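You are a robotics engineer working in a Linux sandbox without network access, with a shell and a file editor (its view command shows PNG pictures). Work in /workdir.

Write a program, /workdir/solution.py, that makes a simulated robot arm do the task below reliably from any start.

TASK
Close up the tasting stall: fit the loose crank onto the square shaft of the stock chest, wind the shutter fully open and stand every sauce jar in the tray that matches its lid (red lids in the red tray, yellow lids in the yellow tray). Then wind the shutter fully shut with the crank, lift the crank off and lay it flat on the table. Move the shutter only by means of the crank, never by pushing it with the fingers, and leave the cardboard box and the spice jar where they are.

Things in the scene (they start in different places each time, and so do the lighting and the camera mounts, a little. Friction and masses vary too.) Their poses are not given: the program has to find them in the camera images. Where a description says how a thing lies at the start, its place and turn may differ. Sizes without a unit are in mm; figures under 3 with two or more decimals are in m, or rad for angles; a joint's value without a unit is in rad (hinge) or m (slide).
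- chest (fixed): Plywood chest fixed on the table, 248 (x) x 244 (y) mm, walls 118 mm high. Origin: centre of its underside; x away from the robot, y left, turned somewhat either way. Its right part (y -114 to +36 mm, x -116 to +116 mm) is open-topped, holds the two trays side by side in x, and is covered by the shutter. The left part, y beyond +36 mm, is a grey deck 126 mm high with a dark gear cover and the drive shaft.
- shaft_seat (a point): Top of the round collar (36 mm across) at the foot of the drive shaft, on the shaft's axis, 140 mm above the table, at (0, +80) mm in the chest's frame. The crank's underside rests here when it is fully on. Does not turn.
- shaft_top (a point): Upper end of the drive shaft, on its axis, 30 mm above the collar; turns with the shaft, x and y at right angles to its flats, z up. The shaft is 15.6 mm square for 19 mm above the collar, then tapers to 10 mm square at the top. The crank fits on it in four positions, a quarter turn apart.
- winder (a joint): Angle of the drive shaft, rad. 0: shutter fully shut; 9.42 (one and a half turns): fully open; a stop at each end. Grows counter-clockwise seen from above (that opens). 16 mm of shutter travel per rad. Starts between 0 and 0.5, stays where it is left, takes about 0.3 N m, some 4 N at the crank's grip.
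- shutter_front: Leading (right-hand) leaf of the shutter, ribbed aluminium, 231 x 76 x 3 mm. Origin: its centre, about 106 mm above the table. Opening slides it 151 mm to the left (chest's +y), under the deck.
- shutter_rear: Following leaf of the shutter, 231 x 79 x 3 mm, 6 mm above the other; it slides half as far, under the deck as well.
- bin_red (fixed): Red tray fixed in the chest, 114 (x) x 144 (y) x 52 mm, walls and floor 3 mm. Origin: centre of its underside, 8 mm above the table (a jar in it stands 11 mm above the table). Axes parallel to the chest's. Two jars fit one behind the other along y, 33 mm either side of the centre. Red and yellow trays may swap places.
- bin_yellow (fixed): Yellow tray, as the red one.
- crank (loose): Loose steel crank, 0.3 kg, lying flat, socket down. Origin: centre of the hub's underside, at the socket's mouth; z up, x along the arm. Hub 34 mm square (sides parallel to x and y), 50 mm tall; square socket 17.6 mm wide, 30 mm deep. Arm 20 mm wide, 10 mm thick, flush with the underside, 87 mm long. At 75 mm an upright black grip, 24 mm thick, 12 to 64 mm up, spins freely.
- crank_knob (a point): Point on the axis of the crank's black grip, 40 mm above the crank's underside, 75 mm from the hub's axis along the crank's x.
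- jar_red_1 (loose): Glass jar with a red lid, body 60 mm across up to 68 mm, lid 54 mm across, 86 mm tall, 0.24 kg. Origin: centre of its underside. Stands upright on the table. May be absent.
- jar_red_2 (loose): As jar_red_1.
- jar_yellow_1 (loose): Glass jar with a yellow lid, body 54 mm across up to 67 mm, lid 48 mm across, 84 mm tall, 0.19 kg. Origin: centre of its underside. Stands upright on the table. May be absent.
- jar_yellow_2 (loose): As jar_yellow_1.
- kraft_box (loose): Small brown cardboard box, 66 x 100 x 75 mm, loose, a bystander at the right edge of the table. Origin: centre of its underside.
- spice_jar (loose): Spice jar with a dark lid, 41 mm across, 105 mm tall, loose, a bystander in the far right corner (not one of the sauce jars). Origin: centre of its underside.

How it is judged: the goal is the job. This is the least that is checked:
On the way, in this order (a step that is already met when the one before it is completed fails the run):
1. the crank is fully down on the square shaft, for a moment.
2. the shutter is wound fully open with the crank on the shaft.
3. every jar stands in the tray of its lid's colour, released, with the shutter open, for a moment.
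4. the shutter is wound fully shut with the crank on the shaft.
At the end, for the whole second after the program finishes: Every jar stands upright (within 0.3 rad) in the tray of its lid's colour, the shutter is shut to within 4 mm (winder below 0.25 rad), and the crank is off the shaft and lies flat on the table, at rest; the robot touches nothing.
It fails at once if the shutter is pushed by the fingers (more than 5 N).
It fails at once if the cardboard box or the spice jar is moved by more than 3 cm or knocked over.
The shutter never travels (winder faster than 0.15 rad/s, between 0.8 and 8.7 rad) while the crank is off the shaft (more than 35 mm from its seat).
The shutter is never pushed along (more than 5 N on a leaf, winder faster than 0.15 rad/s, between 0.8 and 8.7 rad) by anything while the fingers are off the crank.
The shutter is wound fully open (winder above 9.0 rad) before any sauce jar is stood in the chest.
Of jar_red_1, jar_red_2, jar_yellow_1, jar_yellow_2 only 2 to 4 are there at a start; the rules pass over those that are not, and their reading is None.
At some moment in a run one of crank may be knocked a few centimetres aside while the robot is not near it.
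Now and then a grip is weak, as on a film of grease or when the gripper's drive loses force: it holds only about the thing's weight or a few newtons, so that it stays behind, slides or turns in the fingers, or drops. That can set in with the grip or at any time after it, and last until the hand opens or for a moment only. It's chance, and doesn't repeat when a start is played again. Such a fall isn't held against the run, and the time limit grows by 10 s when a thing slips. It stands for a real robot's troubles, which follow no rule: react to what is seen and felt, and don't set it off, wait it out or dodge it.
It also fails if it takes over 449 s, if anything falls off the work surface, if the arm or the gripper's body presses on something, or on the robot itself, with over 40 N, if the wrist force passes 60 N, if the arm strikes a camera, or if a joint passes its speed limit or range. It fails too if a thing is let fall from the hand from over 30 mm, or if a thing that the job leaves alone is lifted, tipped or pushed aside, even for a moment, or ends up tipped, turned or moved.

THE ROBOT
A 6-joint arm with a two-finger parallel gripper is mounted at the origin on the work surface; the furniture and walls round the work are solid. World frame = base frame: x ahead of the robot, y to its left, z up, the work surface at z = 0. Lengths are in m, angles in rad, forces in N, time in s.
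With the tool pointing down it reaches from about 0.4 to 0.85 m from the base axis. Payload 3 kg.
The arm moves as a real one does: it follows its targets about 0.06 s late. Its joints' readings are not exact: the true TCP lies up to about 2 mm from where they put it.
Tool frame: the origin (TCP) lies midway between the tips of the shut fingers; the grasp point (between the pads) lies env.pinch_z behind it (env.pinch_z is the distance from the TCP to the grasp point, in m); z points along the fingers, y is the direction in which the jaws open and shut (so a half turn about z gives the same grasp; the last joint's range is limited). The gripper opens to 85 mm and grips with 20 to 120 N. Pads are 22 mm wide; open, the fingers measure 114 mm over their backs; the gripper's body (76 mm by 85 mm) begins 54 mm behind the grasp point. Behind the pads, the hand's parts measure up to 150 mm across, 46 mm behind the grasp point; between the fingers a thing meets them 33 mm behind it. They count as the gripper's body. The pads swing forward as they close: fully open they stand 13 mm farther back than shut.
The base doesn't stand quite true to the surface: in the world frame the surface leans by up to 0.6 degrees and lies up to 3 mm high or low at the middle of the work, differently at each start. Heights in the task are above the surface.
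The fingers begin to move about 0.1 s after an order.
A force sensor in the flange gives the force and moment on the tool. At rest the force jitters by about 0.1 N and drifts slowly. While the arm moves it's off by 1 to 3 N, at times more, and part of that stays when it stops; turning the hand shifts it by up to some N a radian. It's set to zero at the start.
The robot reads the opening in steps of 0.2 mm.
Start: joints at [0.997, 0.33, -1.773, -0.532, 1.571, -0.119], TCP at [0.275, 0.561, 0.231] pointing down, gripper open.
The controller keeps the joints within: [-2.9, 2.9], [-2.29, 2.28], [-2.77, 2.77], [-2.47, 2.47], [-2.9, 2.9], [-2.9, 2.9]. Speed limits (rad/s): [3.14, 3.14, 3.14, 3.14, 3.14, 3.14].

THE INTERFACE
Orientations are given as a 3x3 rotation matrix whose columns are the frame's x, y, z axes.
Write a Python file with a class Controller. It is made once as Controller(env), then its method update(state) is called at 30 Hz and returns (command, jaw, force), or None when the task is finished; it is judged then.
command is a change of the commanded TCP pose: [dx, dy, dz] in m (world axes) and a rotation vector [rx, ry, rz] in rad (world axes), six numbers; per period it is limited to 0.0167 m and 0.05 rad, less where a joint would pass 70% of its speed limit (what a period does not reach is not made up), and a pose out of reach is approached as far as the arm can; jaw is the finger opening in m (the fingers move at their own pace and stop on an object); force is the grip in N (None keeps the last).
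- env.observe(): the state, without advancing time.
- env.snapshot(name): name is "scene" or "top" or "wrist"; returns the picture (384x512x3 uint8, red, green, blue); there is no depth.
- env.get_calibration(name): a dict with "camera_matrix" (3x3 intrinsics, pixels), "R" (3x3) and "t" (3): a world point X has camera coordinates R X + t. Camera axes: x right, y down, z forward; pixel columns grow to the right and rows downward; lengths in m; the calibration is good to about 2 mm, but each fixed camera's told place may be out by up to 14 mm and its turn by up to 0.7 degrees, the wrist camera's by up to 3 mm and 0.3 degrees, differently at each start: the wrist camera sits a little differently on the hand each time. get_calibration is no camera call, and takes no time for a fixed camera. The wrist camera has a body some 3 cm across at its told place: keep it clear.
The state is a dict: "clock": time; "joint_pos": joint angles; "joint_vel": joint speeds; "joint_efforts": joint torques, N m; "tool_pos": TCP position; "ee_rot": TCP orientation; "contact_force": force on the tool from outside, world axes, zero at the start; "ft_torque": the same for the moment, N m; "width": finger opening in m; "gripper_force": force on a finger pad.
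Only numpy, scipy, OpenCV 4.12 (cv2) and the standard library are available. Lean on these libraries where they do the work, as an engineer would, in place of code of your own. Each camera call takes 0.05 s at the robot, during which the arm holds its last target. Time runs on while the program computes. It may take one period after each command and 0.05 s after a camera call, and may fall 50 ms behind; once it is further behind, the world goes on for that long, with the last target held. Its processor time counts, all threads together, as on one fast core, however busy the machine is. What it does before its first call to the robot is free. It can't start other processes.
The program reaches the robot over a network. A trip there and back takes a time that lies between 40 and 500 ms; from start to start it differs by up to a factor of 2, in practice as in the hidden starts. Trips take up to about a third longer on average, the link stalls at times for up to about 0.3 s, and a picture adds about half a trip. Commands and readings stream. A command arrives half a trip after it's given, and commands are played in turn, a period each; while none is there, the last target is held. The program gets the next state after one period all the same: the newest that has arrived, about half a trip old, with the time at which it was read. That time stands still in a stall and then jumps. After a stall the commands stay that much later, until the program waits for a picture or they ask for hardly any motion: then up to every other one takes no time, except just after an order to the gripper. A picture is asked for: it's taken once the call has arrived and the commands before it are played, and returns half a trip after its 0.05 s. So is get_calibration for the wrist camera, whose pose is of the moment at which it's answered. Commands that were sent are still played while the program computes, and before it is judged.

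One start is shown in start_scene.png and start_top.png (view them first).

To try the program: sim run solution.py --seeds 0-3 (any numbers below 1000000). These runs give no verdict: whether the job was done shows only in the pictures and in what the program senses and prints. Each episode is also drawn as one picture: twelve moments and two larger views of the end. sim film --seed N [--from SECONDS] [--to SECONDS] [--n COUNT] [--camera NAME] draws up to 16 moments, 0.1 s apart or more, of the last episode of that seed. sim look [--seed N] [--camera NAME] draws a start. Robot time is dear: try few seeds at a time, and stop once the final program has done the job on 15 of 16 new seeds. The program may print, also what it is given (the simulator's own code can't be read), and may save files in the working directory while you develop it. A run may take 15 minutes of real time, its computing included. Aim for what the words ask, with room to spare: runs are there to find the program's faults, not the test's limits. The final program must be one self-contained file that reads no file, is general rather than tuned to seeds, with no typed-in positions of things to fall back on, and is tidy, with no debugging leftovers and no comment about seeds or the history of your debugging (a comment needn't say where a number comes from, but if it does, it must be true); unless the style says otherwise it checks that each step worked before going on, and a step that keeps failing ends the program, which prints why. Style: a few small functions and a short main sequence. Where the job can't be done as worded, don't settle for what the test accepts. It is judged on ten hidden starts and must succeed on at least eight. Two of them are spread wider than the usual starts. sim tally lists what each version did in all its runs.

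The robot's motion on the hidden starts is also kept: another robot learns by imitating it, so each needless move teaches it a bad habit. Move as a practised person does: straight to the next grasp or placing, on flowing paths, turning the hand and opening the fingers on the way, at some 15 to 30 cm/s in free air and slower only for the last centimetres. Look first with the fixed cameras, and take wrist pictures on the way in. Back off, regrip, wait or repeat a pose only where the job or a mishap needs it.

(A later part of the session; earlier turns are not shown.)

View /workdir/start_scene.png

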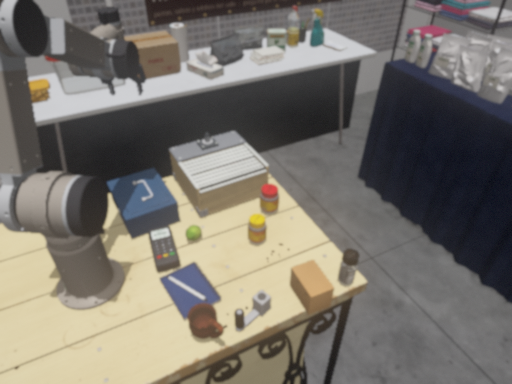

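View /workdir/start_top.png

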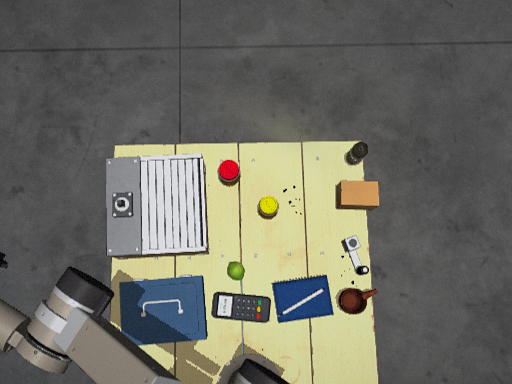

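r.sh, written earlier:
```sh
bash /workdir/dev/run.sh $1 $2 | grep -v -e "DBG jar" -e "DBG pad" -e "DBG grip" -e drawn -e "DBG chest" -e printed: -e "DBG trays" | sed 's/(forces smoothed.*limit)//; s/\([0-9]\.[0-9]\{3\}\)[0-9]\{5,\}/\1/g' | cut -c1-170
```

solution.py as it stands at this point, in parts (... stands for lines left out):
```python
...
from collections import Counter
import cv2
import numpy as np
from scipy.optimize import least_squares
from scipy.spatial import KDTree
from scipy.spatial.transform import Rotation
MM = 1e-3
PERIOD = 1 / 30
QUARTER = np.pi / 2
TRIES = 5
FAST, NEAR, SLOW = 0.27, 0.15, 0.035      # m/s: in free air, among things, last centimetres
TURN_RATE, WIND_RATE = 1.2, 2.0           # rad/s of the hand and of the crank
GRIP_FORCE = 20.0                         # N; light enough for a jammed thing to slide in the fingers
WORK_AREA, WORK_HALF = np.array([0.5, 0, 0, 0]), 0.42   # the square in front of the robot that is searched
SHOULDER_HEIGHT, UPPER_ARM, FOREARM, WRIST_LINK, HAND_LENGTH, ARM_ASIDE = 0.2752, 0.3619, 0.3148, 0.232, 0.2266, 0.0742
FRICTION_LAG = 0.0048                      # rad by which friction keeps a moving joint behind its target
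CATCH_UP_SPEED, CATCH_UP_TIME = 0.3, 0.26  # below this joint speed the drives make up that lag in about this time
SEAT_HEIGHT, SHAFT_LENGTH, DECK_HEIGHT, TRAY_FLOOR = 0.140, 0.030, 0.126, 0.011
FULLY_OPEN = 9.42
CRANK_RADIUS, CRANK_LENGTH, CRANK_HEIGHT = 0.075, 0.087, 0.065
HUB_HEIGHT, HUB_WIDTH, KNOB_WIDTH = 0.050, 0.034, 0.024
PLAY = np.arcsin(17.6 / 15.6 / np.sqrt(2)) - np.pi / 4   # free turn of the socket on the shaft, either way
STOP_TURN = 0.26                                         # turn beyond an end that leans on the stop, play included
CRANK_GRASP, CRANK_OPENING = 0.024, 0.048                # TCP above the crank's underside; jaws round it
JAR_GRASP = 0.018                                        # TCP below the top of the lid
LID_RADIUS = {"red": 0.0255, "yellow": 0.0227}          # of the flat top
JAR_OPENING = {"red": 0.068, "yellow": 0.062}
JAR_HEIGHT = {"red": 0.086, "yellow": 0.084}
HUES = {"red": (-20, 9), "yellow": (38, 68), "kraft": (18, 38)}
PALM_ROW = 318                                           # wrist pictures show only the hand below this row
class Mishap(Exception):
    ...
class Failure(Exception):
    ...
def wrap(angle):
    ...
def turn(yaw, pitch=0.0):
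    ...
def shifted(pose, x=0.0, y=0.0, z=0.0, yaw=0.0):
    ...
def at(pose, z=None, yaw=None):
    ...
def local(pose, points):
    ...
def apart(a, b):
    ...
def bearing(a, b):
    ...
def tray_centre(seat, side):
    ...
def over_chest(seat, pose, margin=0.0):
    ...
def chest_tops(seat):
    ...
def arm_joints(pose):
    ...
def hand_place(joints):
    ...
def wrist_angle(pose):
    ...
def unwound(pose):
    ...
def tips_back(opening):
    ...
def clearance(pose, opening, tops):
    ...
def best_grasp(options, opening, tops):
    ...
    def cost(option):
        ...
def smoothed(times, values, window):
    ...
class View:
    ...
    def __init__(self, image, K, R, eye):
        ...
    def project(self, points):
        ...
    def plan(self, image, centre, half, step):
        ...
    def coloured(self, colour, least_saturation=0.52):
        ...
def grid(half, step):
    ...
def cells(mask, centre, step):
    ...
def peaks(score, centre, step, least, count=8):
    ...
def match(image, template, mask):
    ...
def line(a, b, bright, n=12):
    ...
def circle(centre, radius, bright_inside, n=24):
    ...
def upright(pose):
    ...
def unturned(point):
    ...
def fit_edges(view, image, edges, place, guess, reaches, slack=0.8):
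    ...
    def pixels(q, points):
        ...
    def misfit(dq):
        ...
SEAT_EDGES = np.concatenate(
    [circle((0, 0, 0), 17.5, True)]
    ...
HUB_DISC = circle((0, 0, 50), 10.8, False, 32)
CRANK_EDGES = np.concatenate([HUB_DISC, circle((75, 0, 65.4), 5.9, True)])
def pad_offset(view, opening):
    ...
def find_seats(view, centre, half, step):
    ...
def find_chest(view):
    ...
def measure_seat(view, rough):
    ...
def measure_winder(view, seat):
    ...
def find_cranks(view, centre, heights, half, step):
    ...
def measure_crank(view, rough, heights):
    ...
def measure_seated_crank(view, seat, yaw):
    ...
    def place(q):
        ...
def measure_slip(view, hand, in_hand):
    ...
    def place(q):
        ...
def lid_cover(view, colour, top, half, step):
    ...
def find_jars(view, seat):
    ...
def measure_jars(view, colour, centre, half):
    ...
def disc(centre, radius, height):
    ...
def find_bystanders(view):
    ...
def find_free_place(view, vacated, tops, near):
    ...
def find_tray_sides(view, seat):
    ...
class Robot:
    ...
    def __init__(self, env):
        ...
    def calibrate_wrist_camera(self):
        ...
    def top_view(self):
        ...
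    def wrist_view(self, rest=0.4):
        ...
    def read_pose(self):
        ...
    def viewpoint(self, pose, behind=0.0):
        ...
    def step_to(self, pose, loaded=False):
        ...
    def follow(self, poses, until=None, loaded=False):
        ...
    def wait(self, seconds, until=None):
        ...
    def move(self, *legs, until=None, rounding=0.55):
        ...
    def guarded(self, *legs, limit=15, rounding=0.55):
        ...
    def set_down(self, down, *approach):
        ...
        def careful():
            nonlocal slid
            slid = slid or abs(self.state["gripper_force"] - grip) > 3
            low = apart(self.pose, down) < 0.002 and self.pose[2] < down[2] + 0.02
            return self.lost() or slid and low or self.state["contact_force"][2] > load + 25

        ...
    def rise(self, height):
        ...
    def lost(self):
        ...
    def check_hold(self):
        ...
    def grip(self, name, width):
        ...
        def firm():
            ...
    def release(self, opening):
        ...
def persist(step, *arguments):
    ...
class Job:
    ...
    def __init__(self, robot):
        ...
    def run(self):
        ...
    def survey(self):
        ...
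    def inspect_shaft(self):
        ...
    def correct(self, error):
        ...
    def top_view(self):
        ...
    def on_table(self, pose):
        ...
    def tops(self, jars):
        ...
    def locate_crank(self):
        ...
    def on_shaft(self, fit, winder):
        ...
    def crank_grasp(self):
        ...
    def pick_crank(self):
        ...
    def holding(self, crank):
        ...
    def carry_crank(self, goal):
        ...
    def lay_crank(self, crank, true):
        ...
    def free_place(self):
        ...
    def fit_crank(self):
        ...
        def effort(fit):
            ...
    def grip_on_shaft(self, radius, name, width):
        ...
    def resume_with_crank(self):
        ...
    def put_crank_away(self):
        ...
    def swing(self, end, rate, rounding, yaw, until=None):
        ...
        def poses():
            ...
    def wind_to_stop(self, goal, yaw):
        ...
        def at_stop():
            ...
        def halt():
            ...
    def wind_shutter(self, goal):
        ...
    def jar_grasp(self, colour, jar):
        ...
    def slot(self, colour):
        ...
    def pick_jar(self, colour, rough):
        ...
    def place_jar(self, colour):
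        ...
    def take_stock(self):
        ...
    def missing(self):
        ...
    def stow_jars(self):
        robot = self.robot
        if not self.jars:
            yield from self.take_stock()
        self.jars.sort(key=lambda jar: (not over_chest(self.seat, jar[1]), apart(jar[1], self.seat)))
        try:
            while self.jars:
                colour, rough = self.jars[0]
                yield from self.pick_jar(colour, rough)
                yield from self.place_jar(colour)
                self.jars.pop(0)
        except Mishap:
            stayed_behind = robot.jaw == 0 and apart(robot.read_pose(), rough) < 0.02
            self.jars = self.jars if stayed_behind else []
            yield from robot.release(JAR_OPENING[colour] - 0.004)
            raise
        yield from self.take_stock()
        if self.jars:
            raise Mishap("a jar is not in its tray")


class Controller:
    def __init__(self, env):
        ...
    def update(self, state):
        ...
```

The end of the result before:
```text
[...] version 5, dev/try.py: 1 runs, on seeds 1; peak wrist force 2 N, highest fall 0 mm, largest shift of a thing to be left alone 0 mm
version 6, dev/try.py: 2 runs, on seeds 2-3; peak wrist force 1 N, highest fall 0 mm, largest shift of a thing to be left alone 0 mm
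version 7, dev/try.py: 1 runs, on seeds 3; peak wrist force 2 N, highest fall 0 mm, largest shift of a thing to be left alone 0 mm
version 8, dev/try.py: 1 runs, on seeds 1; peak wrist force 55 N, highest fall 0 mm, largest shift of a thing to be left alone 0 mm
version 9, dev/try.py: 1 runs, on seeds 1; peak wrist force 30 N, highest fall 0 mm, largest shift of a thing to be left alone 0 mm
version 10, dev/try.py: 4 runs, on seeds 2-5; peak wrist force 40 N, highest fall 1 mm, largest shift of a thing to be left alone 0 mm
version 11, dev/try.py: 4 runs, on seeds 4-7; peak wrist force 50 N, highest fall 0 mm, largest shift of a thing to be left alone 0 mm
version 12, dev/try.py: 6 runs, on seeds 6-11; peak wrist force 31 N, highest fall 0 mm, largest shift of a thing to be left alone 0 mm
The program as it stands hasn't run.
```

```bash
cd /workdir && dev/x "
edit(('''            stayed_behind = robot.jaw == 0 and apart(robot.read_pose(), rough) < 0.02
''','''            stayed_behind = robot.lost() and robot.lost_at is not None and apart(robot.lost_at, rough) < 0.02
'''),
('abs(self.state[\"gripper_force\"] - grip) > 3','abs(self.state[\"gripper_force\"] - grip) > 2.2'))
"; bash dev/r.sh 14-15; bash dev/r.sh 48-48
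```

```text
seed 14: ran (82.3 s, 0.12 s of it while the program computed)
  peaks : {'wrist_N': 30.08, 'joint_speed': 0.39}
    LOG 587675
    DBG seat [0.498  0.278  0.14   0.1267] [0.5017 0.2646 0.1377 0.1055] 1.0
    DBG winder 0.360
    DBG crank [ 0.4437 -0.1894  0.     -2.5244] [ 0.4404 -0.1874  0.0005 -2.5106] 1.0
    DBG clearance 0.002
    DBG held -3.141 [-0.0024 -0.0011  0.0015] 1.0
    DBG seated 56 -0.005 [ 0.0041  0.0022  0.0004 -0.0005] 1.0
    DBG stop True 0.269 0.235 23.0333
    DBG seated 24 0.000 [0.051] 1.0
    DBG stop True 0.303 0.230 70.55
    DBG seated 32 -0.101 [0.1222] 1.0
    DBG held -3.141 [-0.0001  0.0008  0.0298] 1.0
    DBG crank [ 0.5497 -0.0515 -0.0004 -3.0361] [ 0.5511 -0.0513 -0.0001 -3.0331] 1.0
    The stall is closed up.
seed 15: ran (70.42 s, 0.28 s of it while the program computed)
  peaks : {'wrist_N': 31.84, 'joint_speed': 0.43}
    LOG 487755
    DBG seat [ 0.514   0.286   0.14   -0.1489] [ 0.5133  0.2788  0.1381 -0.1393] 0.977
    DBG winder 0.460
    DBG crank [ 0.4673 -0.1932  0.      2.7261] [ 0.4685 -0.1927 -0.005   2.719 ] 1.0
    DBG clearance 0.019
    DBG held 1.570 [-0.0013 -0.0001  0.0021] 0.9375
    DBG seated 56 -0.004 [ 0.1014  0.0014  0.0003 -0.0005] 1.0
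    DBG stop True 0.299 0.245 26.5417
    DBG seated 24 -0.000 [0.1267] 1.0
    DBG stop True 0.276 0.204 57.875
    DBG seated 32 -0.043 [0.1291] 1.0
    DBG held -3.141 [0.0005 0.0017 0.0142] 0.96875
    DBG crank [ 0.5176 -0.0439 -0.004  -3.2809] [ 0.5187 -0.0431 -0.002   3.0138] 0.982
    The stall is closed up.
2 run
seed 48: ran (89.11 s, 0.22 s of it while the program computed)
  peaks : {'wrist_N': 40.77, 'joint_speed': 0.41}
    LOG 463486
    DBG seat [0.48   0.23   0.14   0.0584] [0.4714 0.2428 0.135  0.0549] 0.902
    DBG winder 0.180
    DBG crank [ 0.4514 -0.1052  0.     -2.1815] [ 0.4524 -0.1049 -0.002  -2.1619] 1.0
    DBG clearance 0.000
    DBG held -1.570 [-0.0003 -0.0008  0.0025] 1.0
    DBG seated 24 0.003 [-0.0104] 1.0
    DBG stop False -3.403 -4.269 21.9667
    Mishap: the crank did not run freely to the winder's stop.
    DBG crank [0.4714 0.2428 0.135  4.5006] [ 0.4712  0.2429  0.1346 -1.9117] 1.0
    DBG seated 56 0.000 [-0.0352  0.0014 -0.0003 -0.    ] 1.0
    DBG seated 24 -0.000 [0.0025] 1.0
    DBG stop True 0.266 0.217 30.5917
    DBG seated 56 -0.001 [ 0.0228  0.0013  0.0004 -0.0007] 1.0
    DBG stop True 0.273 0.210 77.2917
    DBG seated 56 -0.016 [ 0.0184 -0.0004  0.0002 -0.0001] 1.0
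    DBG held 0.0 [ 0.001   0.0018 -0.0605] 0.785
    DBG crank [ 0.5023 -0.0374 -0.0026 -1.5159] [ 0.5021 -0.039  -0.0037 -1.5453] 1.0
    The stall is closed up.
1 run
```

```bash
cd /workdir && tail -32 dev/all.txt | grep -v DBG; dev/x "
L,V=load(463486); dump(L,17.0,23.5,3); pics(463486)"; ls -t pics/film_*_48.png | head -1
```

```text
    The stall is closed up.
seed 48 drawn, picture: /workdir/pics/film_38_48.png
1 run
17.10 [490.3 166.  178.4] [489.8 166.  155.2] [-2.2  0.8  0.9] [-0.02 -0.06  0.01] 48.0 0 persist/wind_shutter/grip_on_shaft/guarded/move
17.20 [490.2 165.9 166.5] [489.8 166.  155.2] [-2.9  1.  -0.4] [-0.02 -0.09  0.02] 48.0 0 persist/wind_shutter/grip_on_shaft/grip/wait
17.30 [490.3 165.9 159.7] [489.8 166.  155.2] [-4.   0.7  0.4] [-0.01 -0.08  0.  ] 48.0 0 persist/wind_shutter/grip_on_shaft/grip/wait
17.39 [490.3 165.9 156.9] [489.8 166.  155.2] [-3.2 -0.1 -0.4] [-0.01 -0.08 -0.  ] 48.0 0 persist/wind_shutter/grip_on_shaft/grip/wait
17.50 [490.1 165.9 156.1] [489.8 166.  155.2] [-3.2  0.4  0.4] [-0.   -0.08  0.  ] 48.0 0 persist/wind_shutter/grip_on_shaft/grip/wait
17.58 [490.1 165.9 156. ] [489.8 166.  155.2] [-3.2  0.3 -0. ] [ 0.   -0.08 -0.01] 45.6 0 persist/wind_shutter/grip_on_shaft/grip/wait
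17.70 [490.  165.9 155.8] [489.8 166.  155.2] [-3.3  0.4 -0.1] [-0.01 -0.08 -0.  ] 28.6 0 persist/wind_shutter/grip_on_shaft/grip/wait
18.33 [490.1 165.9 155.8] [489.8 166.  155.2] [-3.  -0.   0.5] [-0.03 -0.05  0.01] 23.4 21 persist/wind_shutter/grip_on_shaft
18.43 [490.  165.9 155.8] [489.8 165.9 155.5] [-3.1  0.1  0.2] [-0.03 -0.04  0.01] 23.4 21 persist/wind_shutter/grip_on_shaft
18.52 [490.  165.9 155.9] [489.8 165.9 155.9] [-3.1 -0.   0.4] [-0.03 -0.03  0.01] 23.4 21 persist/wind_shutter/grip_on_shaft
18.63 [490.  165.9 155.8] [489.8 165.9 156.1] [-3.2  0.1  0.3] [-0.02 -0.04 -0.  ] 23.4 21 persist/wind_shutter/grip_on_shaft
18.73 [490.  165.9 155.9] [490.1 165.9 156.1] [-3.2 -0.1  0.2] [-0.03 -0.04 -0.  ] 23.4 21 persist/wind_shutter/wind_to_stop/swing
18.83 [490. 166. 156.] [490.6 166.1 156.1] [-2.8  0.   0.3] [-0.06 -0.07  0.01] 23.4 21 persist/wind_shutter/wind_to_stop/swing
18.93 [489.6 166.  155.9] [492.8 166.7 156.1] [-2.1 -2.7  0.1] [-0.61 -0.3  -0.01] 23.4 21 persist/wind_shutter/wind_to_stop/swing
19.02 [489.5 166.1 156. ] [497.7 168.2 156.1] [-2.2 -2.4 -0.7] [-0.67 -0.33  0.01] 23.4 21 persist/wind_shutter/wind_to_stop/swing
19.13 [489.8 166.2 156.2] [505.7 171.6 156.1] [-2.7 -1.4 -2.9] [-0.63 -0.28  0.  ] 23.4 21 persist/wind_shutter/wind_to_stop/swing
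19.23 [491.1 166.6 156.1] [515.9 177.7 156.1] [-3.2 -1.8 -2.3] [-0.7  -0.19  0.01] 23.4 21 persist/wind_shutter/wind_to_stop/swing
19.32 [493.5 167.1 156.1] [526.4 186.9 156.1] [-3.6 -2.8 -2.4] [-0.85 -0.2   0.  ] 23.4 21 persist/wind_shutter/wind_to_stop/swing
19.43 [498.2 168.6 156.1] [535.6 198.6 156.1] [ -0.8 -12.7   0.7] [-2.77 -0.63  0.03] 23.4 21 persist/wind_shutter/wind_to_stop/swing
19.53 [505.4 171.3 156.1] [542.3 211.9 156.1] [ -1.2 -11.6   1.7] [-2.42 -0.32  0.01] 23.4 21 persist/wind_shutter/wind_to_stop/swing
19.63 [515.1 176.9 156. ] [546.2 226.4 156.1] [-1.4 -8.6  0.2] [-1.91 -0.32  0.02] 23.4 21 persist/wind_shutter/wind_to_stop/swing
19.73 [524.7 184.7 156. ] [547.2 241.3 156.1] [-1.7 -6.7  0.4] [-1.58 -0.36  0.03] 23.4 21 persist/wind_shutter/wind_to_stop/swing
19.83 [534.9 196.9 155.8] [545.2 256.2 156.1] [-2.9 -4.2 -0.1] [-1.21 -0.25  0.01] 23.4 21 persist/wind_shutter/wind_to_stop/swing
19.93 [542.  210.1 155.7] [540.3 270.3 156.1] [-5.5 -3.7 -0. ] [-1.   -0.06  0.02] 23.4 21 persist/wind_shutter/wind_to_stop/swing
20.03 [546.3 224.6 155.6] [532.6 283.2 156.1] [-5.1 -4.5  0.5] [-0.93  0.22  0.02] 23.4 21 persist/wind_shutter/wind_to_stop/swing
20.13 [547.4 240.6 155.4] [522.6 294.3 156.1] [-3.7 -4.7  2.4] [-0.96  0.15  0.01] 23.4 21 persist/wind_shutter/wind_to_stop/swing
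20.23 [545.5 255.7 155.1] [510.5 303.2 156.1] [-6.  -4.7  4.1] [-1.16  0.78  0.03] 23.4 22 persist/wind_shutter/wind_to_stop/swing
20.33 [540.  271.8 154.5] [497.  309.5 156.1] [-12.2  -8.4   6.8] [-2.    2.    0.05] 23.4 23 persist/wind_shutter/wind_to_stop/swing
20.41 [534.6 281.7 154.2] [482.4 313.1 156.1] [-16.4 -14.5   3.2] [-2.8   2.54  0.07] 23.4 24 persist/wind_shutter/wind_to_stop/swing
20.53 [522.5 295.8 153.8] [467.4 313.6 156.1] [-12.3 -15.5   1.9] [-3.25  1.9   0.07] 23.4 23 persist/wind_shutter/wind_to_stop/swing
20.62 [511.9 304.1 153.5] [452.6 311.2 156.1] [-10.9 -18.1   1.6] [-3.49  1.28  0.05] 23.4 22 persist/wind_shutter/wind_to_stop/swing
20.73 [498.8 310.7 153.3] [438.6 305.9 156.1] [ -6.5 -20.2  -1.9] [-3.96  0.63  0.06] 23.4 21 persist/wind_shutter/wind_to_stop/swing
20.82 [484.7 314.6 153.4] [425.9 297.9 156.1] [ -3.6 -22.2  -4.3] [-4.28 -0.14  0.04] 23.4 21 persist/wind_shutter/wind_to_stop/swing
20.93 [470.1 315.8 153.5] [415.1 287.5 156.1] [  1.6 -22.9  -6.7] [-4.24 -0.97  0.02] 23.4 21 persist/wind_shutter/wind_to_stop/swing
21.02 [455.6 313.9 153.9] [406.5 275.2 156.1] [  4.4 -20.6  -7. ] [-3.89 -1.76  0.02] 23.4 21 persist/wind_shutter/wind_to_stop/swing
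21.13 [440.7 308.9 154.4] [400.6 261.5 156.1] [  7.6 -15.9  -6.9] [-3.03 -2.31 -0.01] 23.4 21 persist/wind_shutter/wind_to_stop/swing
21.23 [428.3 301.5 155. ] [397.5 246.8 156.1] [ 7.4 -7.3 -5. ] [-1.39 -2.07 -0.02] 23.4 21 persist/wind_shutter/wind_to_stop/swing
21.32 [418.  292.9 155.3] [397.3 231.8 156.1] [12.6 -8.7 -7.8] [-1.79 -3.04 -0.03] 23.4 21 persist/wind_shutter/wind_to_stop/swing
21.43 [408.2 280.6 155.7] [400.2 217.1 156.1] [11.2 -3.6 -7.8] [-0.89 -2.98 -0.05] 23.4 21 persist/wind_shutter/wind_to_stop/swing
21.52 [402.1 268.7 156. ] [405.9 203.3 156.1] [ 8.1 -0.5 -6.8] [-0.   -2.28 -0.03] 23.4 21 persist/wind_shutter/wind_to_stop/swing
21.62 [398.3 256.2 156.2] [414.2 190.9 156.1] [ 8.2  1.8 -3.8] [ 0.44 -1.94 -0.02] 23.4 21 persist/wind_shutter/wind_to_stop/swing
21.73 [396.7 239.9 156.3] [424.9 180.3 156.1] [-3.   5.1  1.9] [ 0.85 -0.46  0.  ] 23.4 21 persist/wind_shutter/wind_to_stop/swing
21.82 [398.  226.9 156. ] [437.4 172.2 156.1] [-12.    3.4   4.2] [0.68 1.32 0.06] 23.4 22 persist/wind_shutter/wind_to_stop/swing
21.93 [403.  211.8 155.5] [451.3 166.6 156.1] [-37.   -7.6  15. ] [-1.18  6.07  0.19] 23.4 24 persist/wind_shutter/wind_to_stop/swing
22.02 [409.9 199.8 154.7] [451.3 166.6 156.1] [-30.4 -10.8  15.1] [-2.01  4.54  0.1 ] 23.4 20 persist/wind_shutter/resume_with_crank/locate_crank/release/wait
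22.12 [419.2 189.  154.7] [451.3 166.6 156.1] [-29.4 -19.2  18.2] [-3.18  4.5   0.08] 23.4 22 persist/wind_shutter/resume_with_crank/locate_crank/release/wait
22.21 [430.7 179.8 155. ] [451.3 166.6 156.1] [-24.1 -21.6  17.1] [-3.56  3.47  0.06] 23.4 21 persist/wind_shutter/resume_with_crank/locate_crank/release/wait
22.32 [445.8 172.1 155.4] [451.3 166.6 156.1] [-14.2 -21.6  13.3] [-3.63  2.13  0.04] 23.4 20 persist/wind_shutter/resume_with_crank/locate_crank/release/wait
22.43 [450.8 170.7 155.8] [451.3 166.6 156.1] [-4.4  1.4  0. ] [ 0.01 -0.04  0.  ] 27.0 0 persist/wind_shutter/resume_with_crank/locate_crank/move
22.53 [450.8 170.7 155.7] [451.3 166.6 157.7] [-3.8  1.2  0.2] [-0.04 -0.1   0.01] 41.6 0 persist/wind_shutter/resume_with_crank/locate_crank/move
22.63 [451.  170.2 155.7] [451.3 166.6 165.2] [-3.6  1.1  0. ] [-0.02 -0.09  0.  ] 48.0 0 persist/wind_shutter/resume_with_crank/locate_crank/move
22.73 [451.4 169.2 155.8] [451.3 166.8 181.7] [-3.3  1.   0.1] [-0.04 -0.08  0.01] 48.0 0 persist/wind_shutter/resume_with_crank/locate_crank/move
22.83 [451.6 168.5 155.8] [451.4 169.2 204.2] [-3.   1.   0.2] [-0.03 -0.1   0.01] 48.0 0 persist/wind_shutter/resume_with_crank/locate_crank/move
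22.92 [452.4 168.6 159.1] [451.6 177.9 225.6] [-2.1  1.3  1. ] [ 0.01 -0.12  0.  ] 48.0 0 persist/wind_shutter/resume_with_crank/locate_crank/move
23.03 [450.4 167.  164.1] [452.1 194.7 242.4] [-3.1  2.  -2.1] [-0.02 -0.04  0.  ] 48.0 0 persist/wind_shutter/resume_with_crank/locate_crank/move
23.13 [450.6 166.7 178.8] [452.8 217.1 255.7] [-3.1  0.1 -2. ] [-0.05 -0.07 -0.  ] 48.0 0 persist/wind_shutter/resume_with_crank/locate_crank/move
23.19 [450.3 168.5 190.9] [453.5 241.  267.9] [-2.8 -0.4 -1.3] [-0.01 -0.06 -0.  ] 48.0 0 persist/wind_shutter/resume_with_crank/locate_crank/move
23.32 [450.7 175.6 219.1] [454.2 263.3 279.3] [-1.3  0.3 -0.7] [-0.07 -0.05 -0.  ] 48.0 0 persist/wind_shutter/resume_with_crank/locate_crank/move
23.43 [451.3 192.3 240.3] [454.7 280.2 287.9] [-4.9 -0.4  0.3] [-0.05 -0.06  0.  ] 48.0 0 persist/wind_shutter/resume_with_crank/locate_crank/move
pics/film_38_48.png
```

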